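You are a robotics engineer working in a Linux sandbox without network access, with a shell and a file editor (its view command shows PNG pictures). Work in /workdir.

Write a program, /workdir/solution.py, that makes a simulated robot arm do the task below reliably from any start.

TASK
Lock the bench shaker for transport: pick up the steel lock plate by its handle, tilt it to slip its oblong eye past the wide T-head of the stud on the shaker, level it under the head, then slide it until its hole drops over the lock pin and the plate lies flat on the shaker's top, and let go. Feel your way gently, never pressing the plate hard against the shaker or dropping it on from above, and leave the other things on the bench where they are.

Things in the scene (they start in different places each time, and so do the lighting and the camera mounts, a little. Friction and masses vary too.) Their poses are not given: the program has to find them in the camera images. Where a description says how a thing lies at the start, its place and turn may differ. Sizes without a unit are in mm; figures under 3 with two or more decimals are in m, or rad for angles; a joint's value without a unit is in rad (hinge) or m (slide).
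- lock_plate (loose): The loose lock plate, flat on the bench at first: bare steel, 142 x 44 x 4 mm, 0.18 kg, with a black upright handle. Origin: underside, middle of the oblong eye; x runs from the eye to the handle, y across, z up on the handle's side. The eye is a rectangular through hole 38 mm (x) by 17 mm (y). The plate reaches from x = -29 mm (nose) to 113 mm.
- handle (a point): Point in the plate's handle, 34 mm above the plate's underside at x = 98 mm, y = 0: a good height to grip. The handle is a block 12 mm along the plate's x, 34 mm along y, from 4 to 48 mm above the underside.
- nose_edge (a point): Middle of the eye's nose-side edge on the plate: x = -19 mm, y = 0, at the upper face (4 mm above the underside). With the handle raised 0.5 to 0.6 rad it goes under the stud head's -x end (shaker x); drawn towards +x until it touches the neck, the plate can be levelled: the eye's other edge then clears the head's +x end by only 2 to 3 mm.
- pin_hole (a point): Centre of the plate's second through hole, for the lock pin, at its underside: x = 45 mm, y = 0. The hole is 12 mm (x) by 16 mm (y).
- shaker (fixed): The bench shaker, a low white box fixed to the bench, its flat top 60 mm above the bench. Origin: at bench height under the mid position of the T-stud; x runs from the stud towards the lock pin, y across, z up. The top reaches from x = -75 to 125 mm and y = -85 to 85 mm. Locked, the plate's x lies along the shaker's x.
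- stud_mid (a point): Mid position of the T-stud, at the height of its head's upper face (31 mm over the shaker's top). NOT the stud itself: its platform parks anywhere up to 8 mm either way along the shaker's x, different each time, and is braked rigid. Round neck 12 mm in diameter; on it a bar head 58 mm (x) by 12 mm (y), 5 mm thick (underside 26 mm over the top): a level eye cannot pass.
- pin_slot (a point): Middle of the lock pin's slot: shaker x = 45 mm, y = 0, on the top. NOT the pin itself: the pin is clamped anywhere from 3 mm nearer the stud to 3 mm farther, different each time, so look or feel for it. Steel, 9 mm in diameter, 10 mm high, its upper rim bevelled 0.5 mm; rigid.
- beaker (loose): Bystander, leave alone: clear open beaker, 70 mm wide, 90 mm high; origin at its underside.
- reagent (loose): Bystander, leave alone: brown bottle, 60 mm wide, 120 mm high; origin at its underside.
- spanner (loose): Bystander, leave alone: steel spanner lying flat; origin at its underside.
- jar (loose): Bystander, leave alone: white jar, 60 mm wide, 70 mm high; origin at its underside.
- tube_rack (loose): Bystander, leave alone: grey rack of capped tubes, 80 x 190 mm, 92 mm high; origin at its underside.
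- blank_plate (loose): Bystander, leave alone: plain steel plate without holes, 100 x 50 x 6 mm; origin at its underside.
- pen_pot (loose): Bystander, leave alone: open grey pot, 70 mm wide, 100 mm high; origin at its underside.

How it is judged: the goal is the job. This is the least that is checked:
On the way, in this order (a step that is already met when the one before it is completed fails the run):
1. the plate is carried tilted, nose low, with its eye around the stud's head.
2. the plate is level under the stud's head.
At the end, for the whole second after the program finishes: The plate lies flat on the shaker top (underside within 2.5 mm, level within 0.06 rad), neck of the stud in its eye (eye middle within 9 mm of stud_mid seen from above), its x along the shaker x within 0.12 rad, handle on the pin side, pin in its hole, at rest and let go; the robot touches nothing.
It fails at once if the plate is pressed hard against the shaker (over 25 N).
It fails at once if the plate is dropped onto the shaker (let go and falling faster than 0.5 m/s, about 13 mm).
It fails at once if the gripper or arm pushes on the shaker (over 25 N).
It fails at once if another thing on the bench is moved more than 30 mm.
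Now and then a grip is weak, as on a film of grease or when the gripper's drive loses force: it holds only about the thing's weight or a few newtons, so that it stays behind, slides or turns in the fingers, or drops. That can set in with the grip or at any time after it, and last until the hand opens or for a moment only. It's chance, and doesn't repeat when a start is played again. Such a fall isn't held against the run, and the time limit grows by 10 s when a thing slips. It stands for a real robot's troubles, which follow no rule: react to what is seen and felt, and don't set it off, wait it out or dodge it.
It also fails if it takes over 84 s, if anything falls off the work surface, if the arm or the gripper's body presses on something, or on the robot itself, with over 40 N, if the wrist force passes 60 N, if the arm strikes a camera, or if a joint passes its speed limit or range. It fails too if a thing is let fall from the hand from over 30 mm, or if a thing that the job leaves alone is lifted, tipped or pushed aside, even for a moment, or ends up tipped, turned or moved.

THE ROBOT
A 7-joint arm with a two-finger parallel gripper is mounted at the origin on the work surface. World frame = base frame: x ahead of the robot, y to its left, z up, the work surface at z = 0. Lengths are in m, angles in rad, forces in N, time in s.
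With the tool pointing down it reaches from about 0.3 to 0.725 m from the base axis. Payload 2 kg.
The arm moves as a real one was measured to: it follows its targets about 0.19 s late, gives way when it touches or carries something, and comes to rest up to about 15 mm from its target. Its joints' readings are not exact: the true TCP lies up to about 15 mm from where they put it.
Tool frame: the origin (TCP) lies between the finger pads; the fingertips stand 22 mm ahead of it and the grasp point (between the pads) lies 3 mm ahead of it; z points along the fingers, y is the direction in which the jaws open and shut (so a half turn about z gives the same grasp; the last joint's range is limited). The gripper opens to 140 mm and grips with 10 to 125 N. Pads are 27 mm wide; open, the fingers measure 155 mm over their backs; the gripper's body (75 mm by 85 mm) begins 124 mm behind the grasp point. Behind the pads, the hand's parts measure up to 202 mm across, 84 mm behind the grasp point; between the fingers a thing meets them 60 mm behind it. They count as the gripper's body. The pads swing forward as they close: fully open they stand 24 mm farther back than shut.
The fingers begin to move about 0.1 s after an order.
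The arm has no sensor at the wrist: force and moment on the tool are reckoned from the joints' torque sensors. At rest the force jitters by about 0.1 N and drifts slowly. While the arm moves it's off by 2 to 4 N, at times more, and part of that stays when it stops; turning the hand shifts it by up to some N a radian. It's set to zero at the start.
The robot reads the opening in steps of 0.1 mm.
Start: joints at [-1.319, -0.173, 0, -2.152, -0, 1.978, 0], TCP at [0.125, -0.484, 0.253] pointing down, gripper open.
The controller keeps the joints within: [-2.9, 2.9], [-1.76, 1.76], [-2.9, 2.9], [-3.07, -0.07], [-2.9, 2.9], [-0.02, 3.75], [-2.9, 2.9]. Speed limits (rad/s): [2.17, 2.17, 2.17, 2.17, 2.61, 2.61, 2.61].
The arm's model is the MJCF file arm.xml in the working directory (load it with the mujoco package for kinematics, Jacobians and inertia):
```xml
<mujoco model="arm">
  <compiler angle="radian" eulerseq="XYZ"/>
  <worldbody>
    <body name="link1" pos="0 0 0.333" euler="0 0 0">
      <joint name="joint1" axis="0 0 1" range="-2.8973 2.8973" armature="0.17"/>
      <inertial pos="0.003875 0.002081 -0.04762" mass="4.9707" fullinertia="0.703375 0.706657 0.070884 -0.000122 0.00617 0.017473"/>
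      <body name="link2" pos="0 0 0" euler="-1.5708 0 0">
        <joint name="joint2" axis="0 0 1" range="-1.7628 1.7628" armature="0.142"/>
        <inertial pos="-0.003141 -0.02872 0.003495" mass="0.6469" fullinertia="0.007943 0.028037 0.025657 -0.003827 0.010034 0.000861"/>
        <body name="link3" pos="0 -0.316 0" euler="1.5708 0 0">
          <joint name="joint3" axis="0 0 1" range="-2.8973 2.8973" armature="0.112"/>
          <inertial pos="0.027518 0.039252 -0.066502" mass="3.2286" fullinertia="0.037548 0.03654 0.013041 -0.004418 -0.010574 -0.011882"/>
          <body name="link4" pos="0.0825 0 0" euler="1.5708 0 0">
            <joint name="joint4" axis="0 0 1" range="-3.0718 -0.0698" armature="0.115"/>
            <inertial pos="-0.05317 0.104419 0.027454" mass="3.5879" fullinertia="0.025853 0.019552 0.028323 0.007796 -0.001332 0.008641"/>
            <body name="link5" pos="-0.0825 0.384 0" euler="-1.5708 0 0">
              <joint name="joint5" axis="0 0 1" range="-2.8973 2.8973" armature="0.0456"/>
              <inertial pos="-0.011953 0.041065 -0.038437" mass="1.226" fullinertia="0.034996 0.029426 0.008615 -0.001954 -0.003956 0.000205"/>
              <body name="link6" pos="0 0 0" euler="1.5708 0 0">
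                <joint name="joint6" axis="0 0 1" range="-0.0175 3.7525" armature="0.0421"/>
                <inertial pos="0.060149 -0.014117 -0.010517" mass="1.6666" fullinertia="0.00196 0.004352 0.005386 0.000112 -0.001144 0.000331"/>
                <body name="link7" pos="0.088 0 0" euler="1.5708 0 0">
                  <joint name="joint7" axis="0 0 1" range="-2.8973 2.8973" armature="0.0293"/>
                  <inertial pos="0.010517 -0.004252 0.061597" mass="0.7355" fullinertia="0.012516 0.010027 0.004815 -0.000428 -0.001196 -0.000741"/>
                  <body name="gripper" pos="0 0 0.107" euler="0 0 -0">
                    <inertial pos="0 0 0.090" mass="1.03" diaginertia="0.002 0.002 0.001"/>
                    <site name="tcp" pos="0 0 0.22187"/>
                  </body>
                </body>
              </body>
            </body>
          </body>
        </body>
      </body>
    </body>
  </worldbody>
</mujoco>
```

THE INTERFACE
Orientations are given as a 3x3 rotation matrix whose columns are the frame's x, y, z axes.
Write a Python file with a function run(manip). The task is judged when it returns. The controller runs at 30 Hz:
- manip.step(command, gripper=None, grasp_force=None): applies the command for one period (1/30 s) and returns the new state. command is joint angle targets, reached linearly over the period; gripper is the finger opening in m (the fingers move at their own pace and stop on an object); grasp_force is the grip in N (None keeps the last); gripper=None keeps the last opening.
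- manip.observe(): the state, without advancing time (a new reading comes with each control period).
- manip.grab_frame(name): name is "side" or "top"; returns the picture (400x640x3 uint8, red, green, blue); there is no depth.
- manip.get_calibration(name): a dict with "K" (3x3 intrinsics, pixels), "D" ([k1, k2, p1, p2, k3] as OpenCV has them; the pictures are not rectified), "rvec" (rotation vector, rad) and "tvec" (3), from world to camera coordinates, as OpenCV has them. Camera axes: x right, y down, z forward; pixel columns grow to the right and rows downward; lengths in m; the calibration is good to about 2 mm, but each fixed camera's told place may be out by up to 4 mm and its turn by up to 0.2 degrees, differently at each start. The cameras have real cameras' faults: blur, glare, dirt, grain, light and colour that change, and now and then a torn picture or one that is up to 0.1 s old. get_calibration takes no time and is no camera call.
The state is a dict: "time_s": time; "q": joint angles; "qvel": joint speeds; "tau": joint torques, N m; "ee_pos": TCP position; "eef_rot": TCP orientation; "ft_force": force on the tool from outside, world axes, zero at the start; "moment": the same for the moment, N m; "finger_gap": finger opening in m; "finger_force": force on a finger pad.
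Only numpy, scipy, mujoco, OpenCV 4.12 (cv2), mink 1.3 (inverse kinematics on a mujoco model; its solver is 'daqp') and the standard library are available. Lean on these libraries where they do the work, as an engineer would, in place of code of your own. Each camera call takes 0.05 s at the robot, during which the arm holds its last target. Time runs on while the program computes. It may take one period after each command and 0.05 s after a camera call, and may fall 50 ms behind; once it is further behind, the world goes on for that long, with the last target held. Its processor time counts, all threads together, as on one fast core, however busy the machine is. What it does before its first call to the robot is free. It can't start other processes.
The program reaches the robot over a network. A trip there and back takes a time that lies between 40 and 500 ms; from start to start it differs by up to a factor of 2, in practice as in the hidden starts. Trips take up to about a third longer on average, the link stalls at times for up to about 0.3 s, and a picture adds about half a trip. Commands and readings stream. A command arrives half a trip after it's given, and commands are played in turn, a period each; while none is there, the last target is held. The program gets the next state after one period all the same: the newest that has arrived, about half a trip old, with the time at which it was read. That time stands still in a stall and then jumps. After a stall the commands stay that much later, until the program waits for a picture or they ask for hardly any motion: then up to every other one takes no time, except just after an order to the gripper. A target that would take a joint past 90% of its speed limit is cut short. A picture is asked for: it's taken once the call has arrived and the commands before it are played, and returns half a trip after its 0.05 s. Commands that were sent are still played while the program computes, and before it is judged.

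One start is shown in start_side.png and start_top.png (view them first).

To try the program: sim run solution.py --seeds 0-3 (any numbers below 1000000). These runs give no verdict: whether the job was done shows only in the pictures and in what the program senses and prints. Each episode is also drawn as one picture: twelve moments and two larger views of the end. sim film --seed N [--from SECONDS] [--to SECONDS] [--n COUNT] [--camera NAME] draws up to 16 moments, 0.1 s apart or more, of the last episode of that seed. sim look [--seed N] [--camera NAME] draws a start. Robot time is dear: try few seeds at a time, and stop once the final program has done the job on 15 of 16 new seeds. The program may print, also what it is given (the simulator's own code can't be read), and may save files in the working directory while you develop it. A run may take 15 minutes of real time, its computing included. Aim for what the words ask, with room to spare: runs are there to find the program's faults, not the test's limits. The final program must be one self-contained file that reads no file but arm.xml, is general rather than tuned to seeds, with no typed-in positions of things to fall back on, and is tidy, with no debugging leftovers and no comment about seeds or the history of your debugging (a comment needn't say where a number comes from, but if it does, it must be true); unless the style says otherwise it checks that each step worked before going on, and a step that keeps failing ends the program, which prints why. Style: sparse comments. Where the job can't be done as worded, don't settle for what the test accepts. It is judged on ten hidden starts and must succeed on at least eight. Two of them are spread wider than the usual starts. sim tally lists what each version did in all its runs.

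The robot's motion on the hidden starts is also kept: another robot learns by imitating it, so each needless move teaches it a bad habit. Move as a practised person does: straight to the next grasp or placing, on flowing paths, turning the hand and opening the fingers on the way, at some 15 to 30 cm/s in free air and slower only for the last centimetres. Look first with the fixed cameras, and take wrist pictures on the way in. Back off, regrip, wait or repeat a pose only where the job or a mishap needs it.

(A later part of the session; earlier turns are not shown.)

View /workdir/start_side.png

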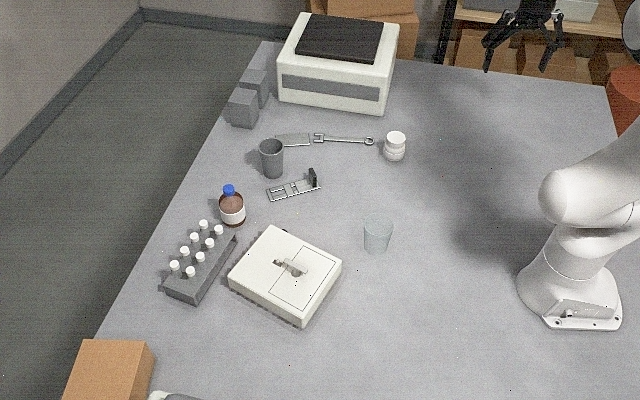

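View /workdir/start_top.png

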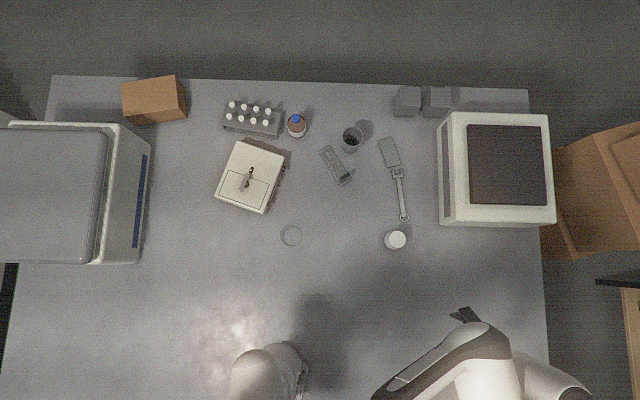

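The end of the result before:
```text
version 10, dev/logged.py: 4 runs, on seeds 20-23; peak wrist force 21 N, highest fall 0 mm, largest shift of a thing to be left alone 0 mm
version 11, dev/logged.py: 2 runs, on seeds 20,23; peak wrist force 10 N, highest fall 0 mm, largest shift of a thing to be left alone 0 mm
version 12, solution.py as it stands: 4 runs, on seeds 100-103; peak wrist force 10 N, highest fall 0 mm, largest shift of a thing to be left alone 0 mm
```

```bash
cd /workdir && sim run solution.py --seeds 104-109; sim tally | tail -1
```

```text
seed 104: ran (44.46 s, 1.85 s of it while the program computed)
  peaks (forces smoothed over 0.04 s; joint_speed as a share of its limit): {'wrist_N': 9.28, 'joint_speed': 0.56}
  printed:
    Setback: the plate does not sit in the hand as it should.
    Setback: the grip has weakened.
    Setback: the grip has weakened.
    The shaker is locked.
seed 105: ran (24.69 s, 1.26 s of it while the program computed)
  peaks (forces smoothed over 0.04 s; joint_speed as a share of its limit): {'wrist_N': 7.18, 'joint_speed': 0.59}
  printed:
    The shaker is locked.
seed 106: ran (24.43 s, 1.27 s of it while the program computed)
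  peaks (forces smoothed over 0.04 s; joint_speed as a share of its limit): {'wrist_N': 7.71, 'joint_speed': 0.44}
  printed:
    The shaker is locked.
seed 107: ran (23.57 s, 1.27 s of it while the program computed)
  peaks (forces smoothed over 0.04 s; joint_speed as a share of its limit): {'wrist_N': 7.28, 'joint_speed': 0.51}
  printed:
    The shaker is locked.
seed 108: ran (22.97 s, 1.24 s of it while the program computed)
  peaks (forces smoothed over 0.04 s; joint_speed as a share of its limit): {'wrist_N': 7.77, 'joint_speed': 0.32}
  printed:
    The shaker is locked.
seed 109: ran (24.45 s, 1.4 s of it while the program computed)
  peaks (forces smoothed over 0.04 s; joint_speed as a share of its limit): {'wrist_N': 7.25, 'joint_speed': 0.56}
  printed:
    The shaker is locked.
seed 104 drawn, picture: /workdir/pics/film_83_104.png
seed 105 drawn, picture: /workdir/pics/film_83_105.png
seed 106 drawn, picture: /workdir/pics/film_83_106.png
seed 107 drawn, picture: /workdir/pics/film_83_107.png
seed 108 drawn, picture: /workdir/pics/film_83_108.png
seed 109 drawn, picture: /workdir/pics/film_83_109.png
6 run
version 12, solution.py as it stands: 10 runs, on seeds 100-109; peak wrist force 10 N, highest fall 0 mm, largest shift of a thing to be left alone 0 mm
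```

View /workdir/pics/film_83_104.png

```bash
cd /workdir && sim film --seed 104 --from 6 --to 21 --n 16 --camera side; python - <<'E'
import cv2,numpy as np
ims=[cv2.imread(f'pics/film_83_{s}.png')[675:] for s in range(105,110)]
cv2.imwrite('/tmp/e.png',np.vstack([im[60:420] for im in ims]))
E
```

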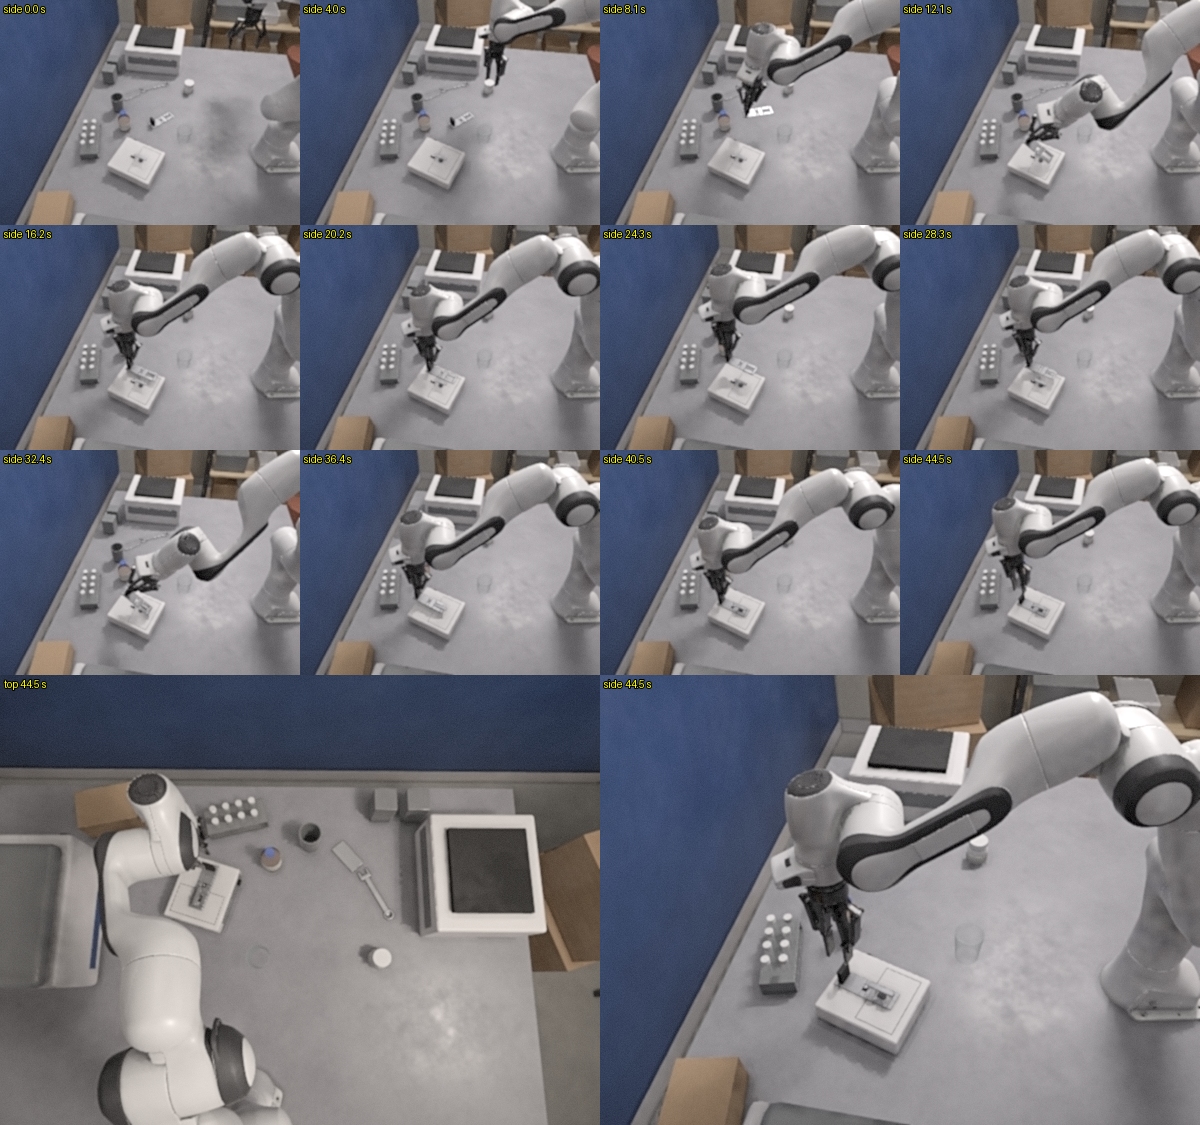

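```text
picture: /workdir/pics/part_0_104.png
```

View /workdir/pics/part_0_104.png

View /tmp/e.png

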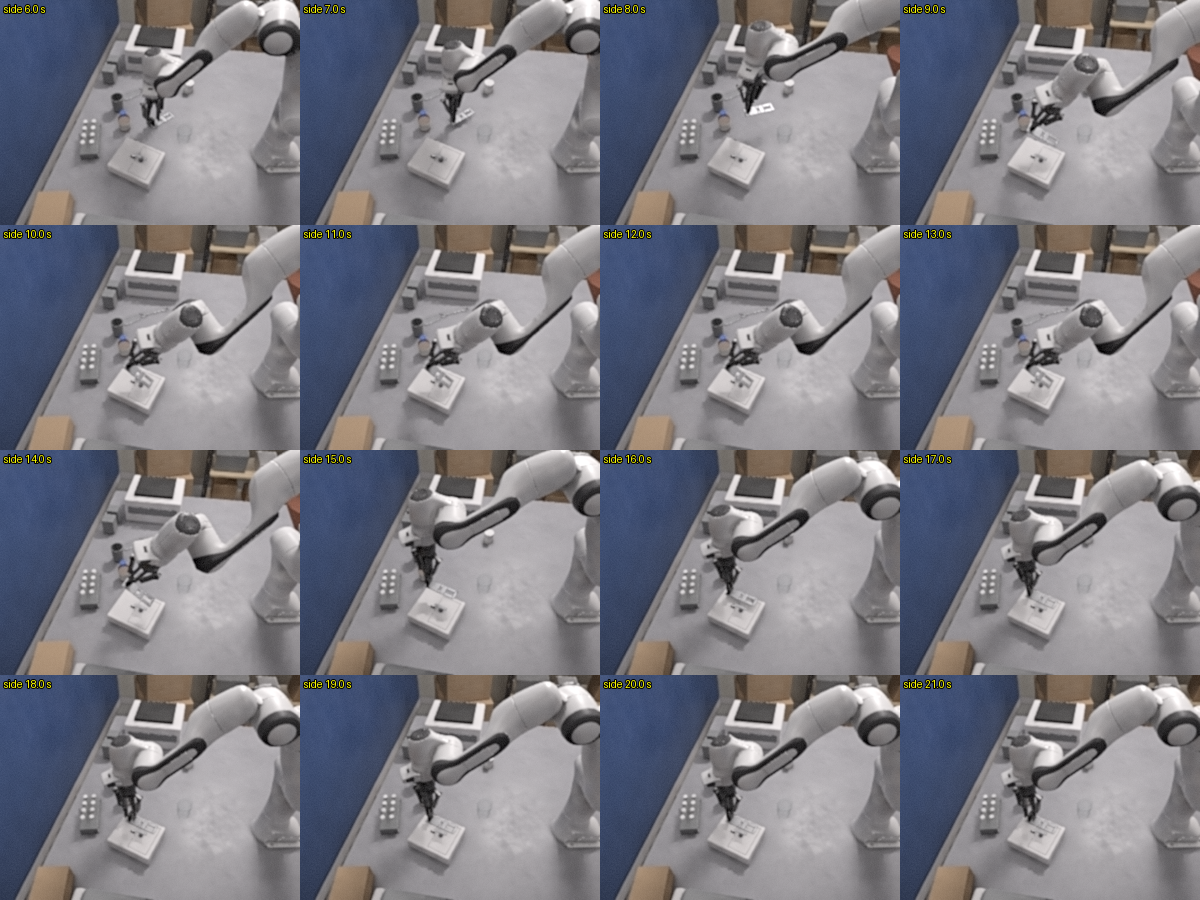

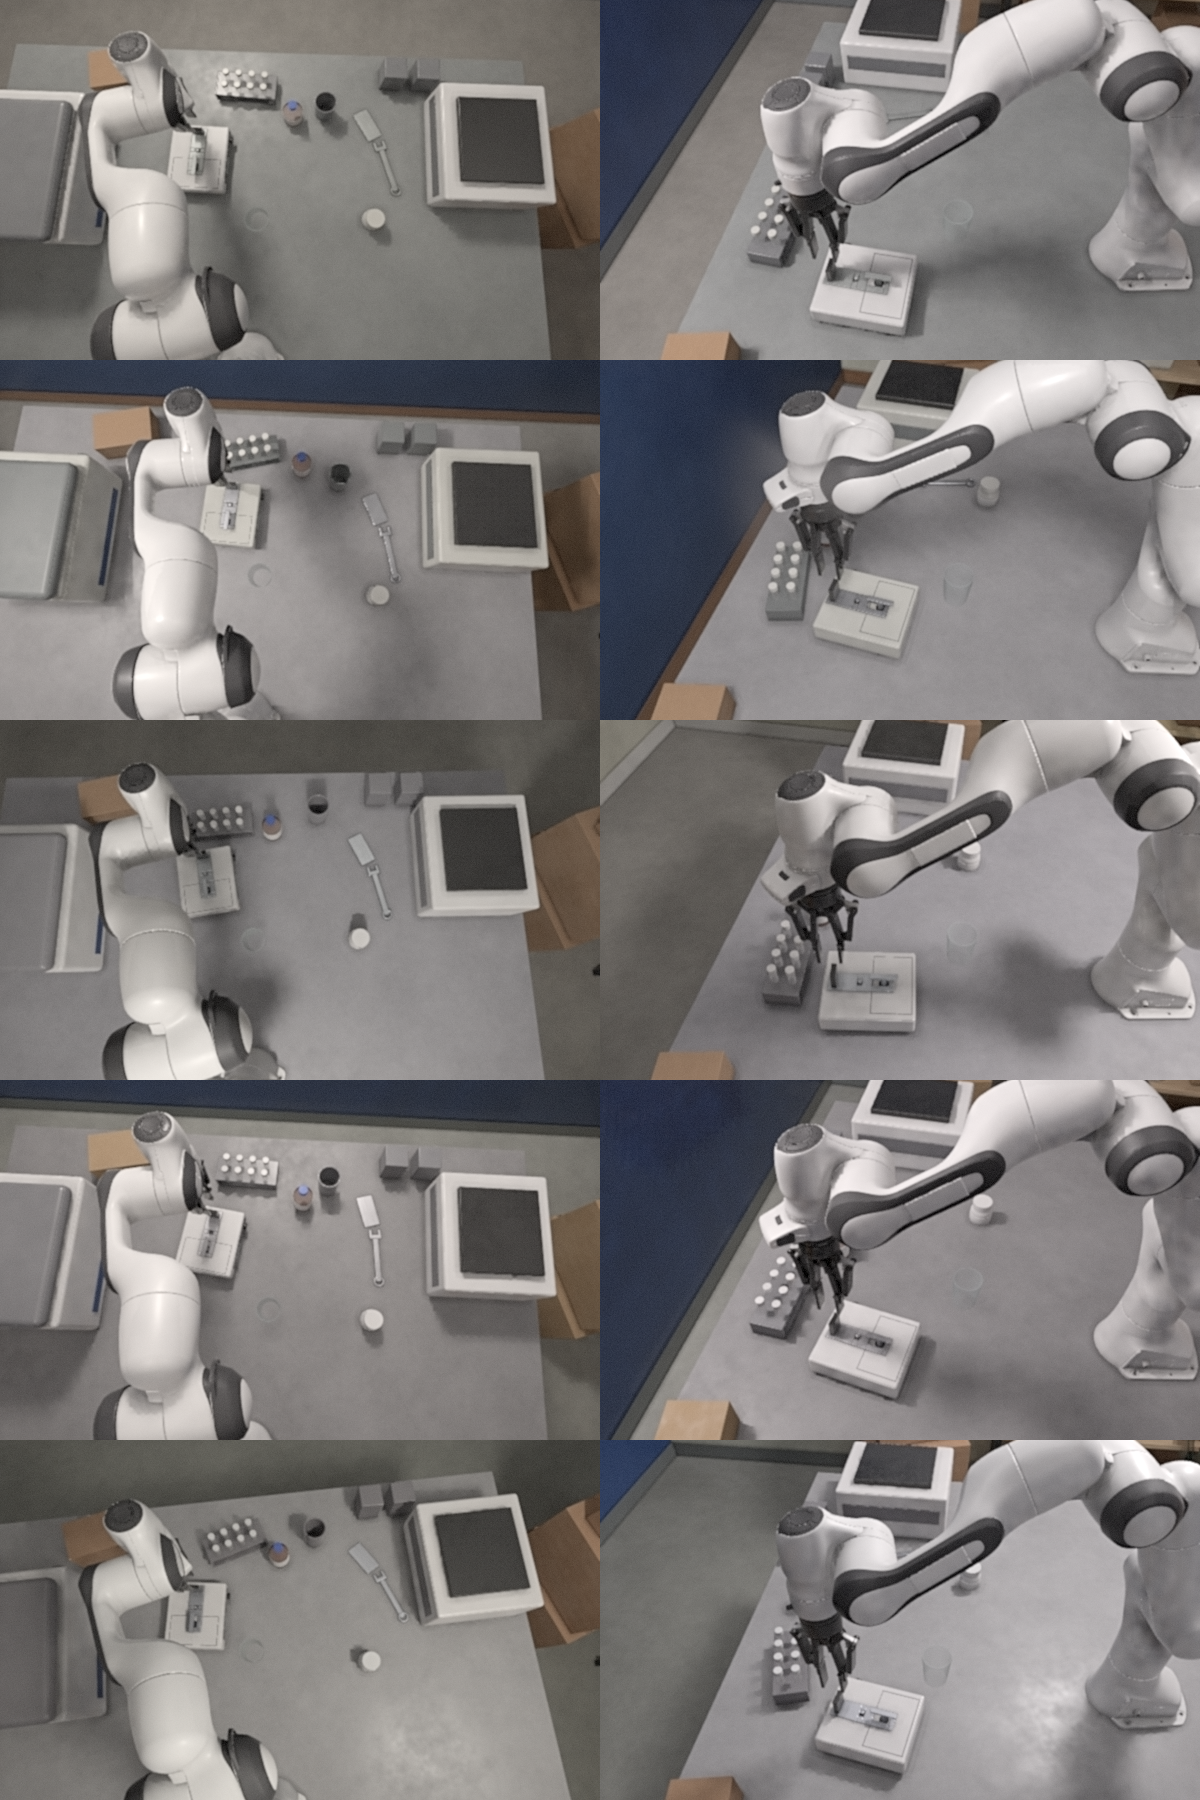

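```bash
cd /workdir && cat dev/solution_dbg.py dev/wrap.py > dev/logged.py; sim run dev/logged.py --seeds 103-104 | grep -v -e drawn -e printed: | cut -c1-170
```

```text
seed 103: ran (26.28 s, 1.48 s of it while the program computed)
  peaks (forces smoothed over 0.04 s; joint_speed as a share of its limit): {'wrist_N': 8.42, 'joint_speed': 0.48}
    DBG grip 5.8 free 0.008 0.043 0.86
    DBG sight 11.0 0.93 0.22 [-0.9 10.2 -1.7] [ 0.004  0.005 -0.001]
    DBG sight 13.0 0.94 0.25 [-0.6 10.7 -0.4] [ 0.005  0.004 -0.001]
    DBG draw 16.4 [-7.9 -0.3 27.9] -1.67
    DBG level 19.0 [-7.5 -1.1 27.9] [30.4 -1.1 23.1]
    DBG drop 21.5 [53.7 -0.8  6.4] 47.5 50.6 8.0
    DBG down 22.5 [54.  -0.8 -1.5]
    DBG final 0.84 0.86 [55.2  0.2  0.1] [-0.021 -0.001 -0.001] -0.005638843832407668
    The shaker is locked.
    key 515534
seed 104: ran (34.6 s, 2.27 s of it while the program computed)
  peaks (forces smoothed over 0.04 s; joint_speed as a share of its limit): {'wrist_N': 6.37, 'joint_speed': 0.57}
    DBG grip 6.3 free 0.0083 0.043 -2.54
    Setback: the grip has weakened. DBG 6.6
    Setback: the plate is not between the fingers. DBG 6.9
    DBG fallen 0.8465267136687548 (array([  23., -332.,  -59.]), array([0.01, 0.01, 1.09]))
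    DBG grip 15.2 free 0.0083 0.043 -2.54
    DBG sight 19.7 0.43 0.9 [-3.3 -3.6 -1.1] [-0.016 -0.004  0.001]
    DBG sight 21.4 0.56 0.88 [-0.8 -2.9 -5.5] [-0.006 -0.003 -0.003]
    DBG draw 24.8 [-7.2 -0.2 27. ] -0.42
    DBG level 27.3 [-6.5 -0.7 29.8] [31.4 -0.6 25.1]
    DBG drop 30.0 [39.9  0.7  6.3] 35.7 40.7 8.6
    DBG down 31.0 [41.2  0.4 -0.5]
    DBG final 0.81 0.84 [41.8  0.6 -0.2] [ 0.001 -0.019  0.005] 0.004265319601862666
    The shaker is locked.
    key 534534
2 run
```

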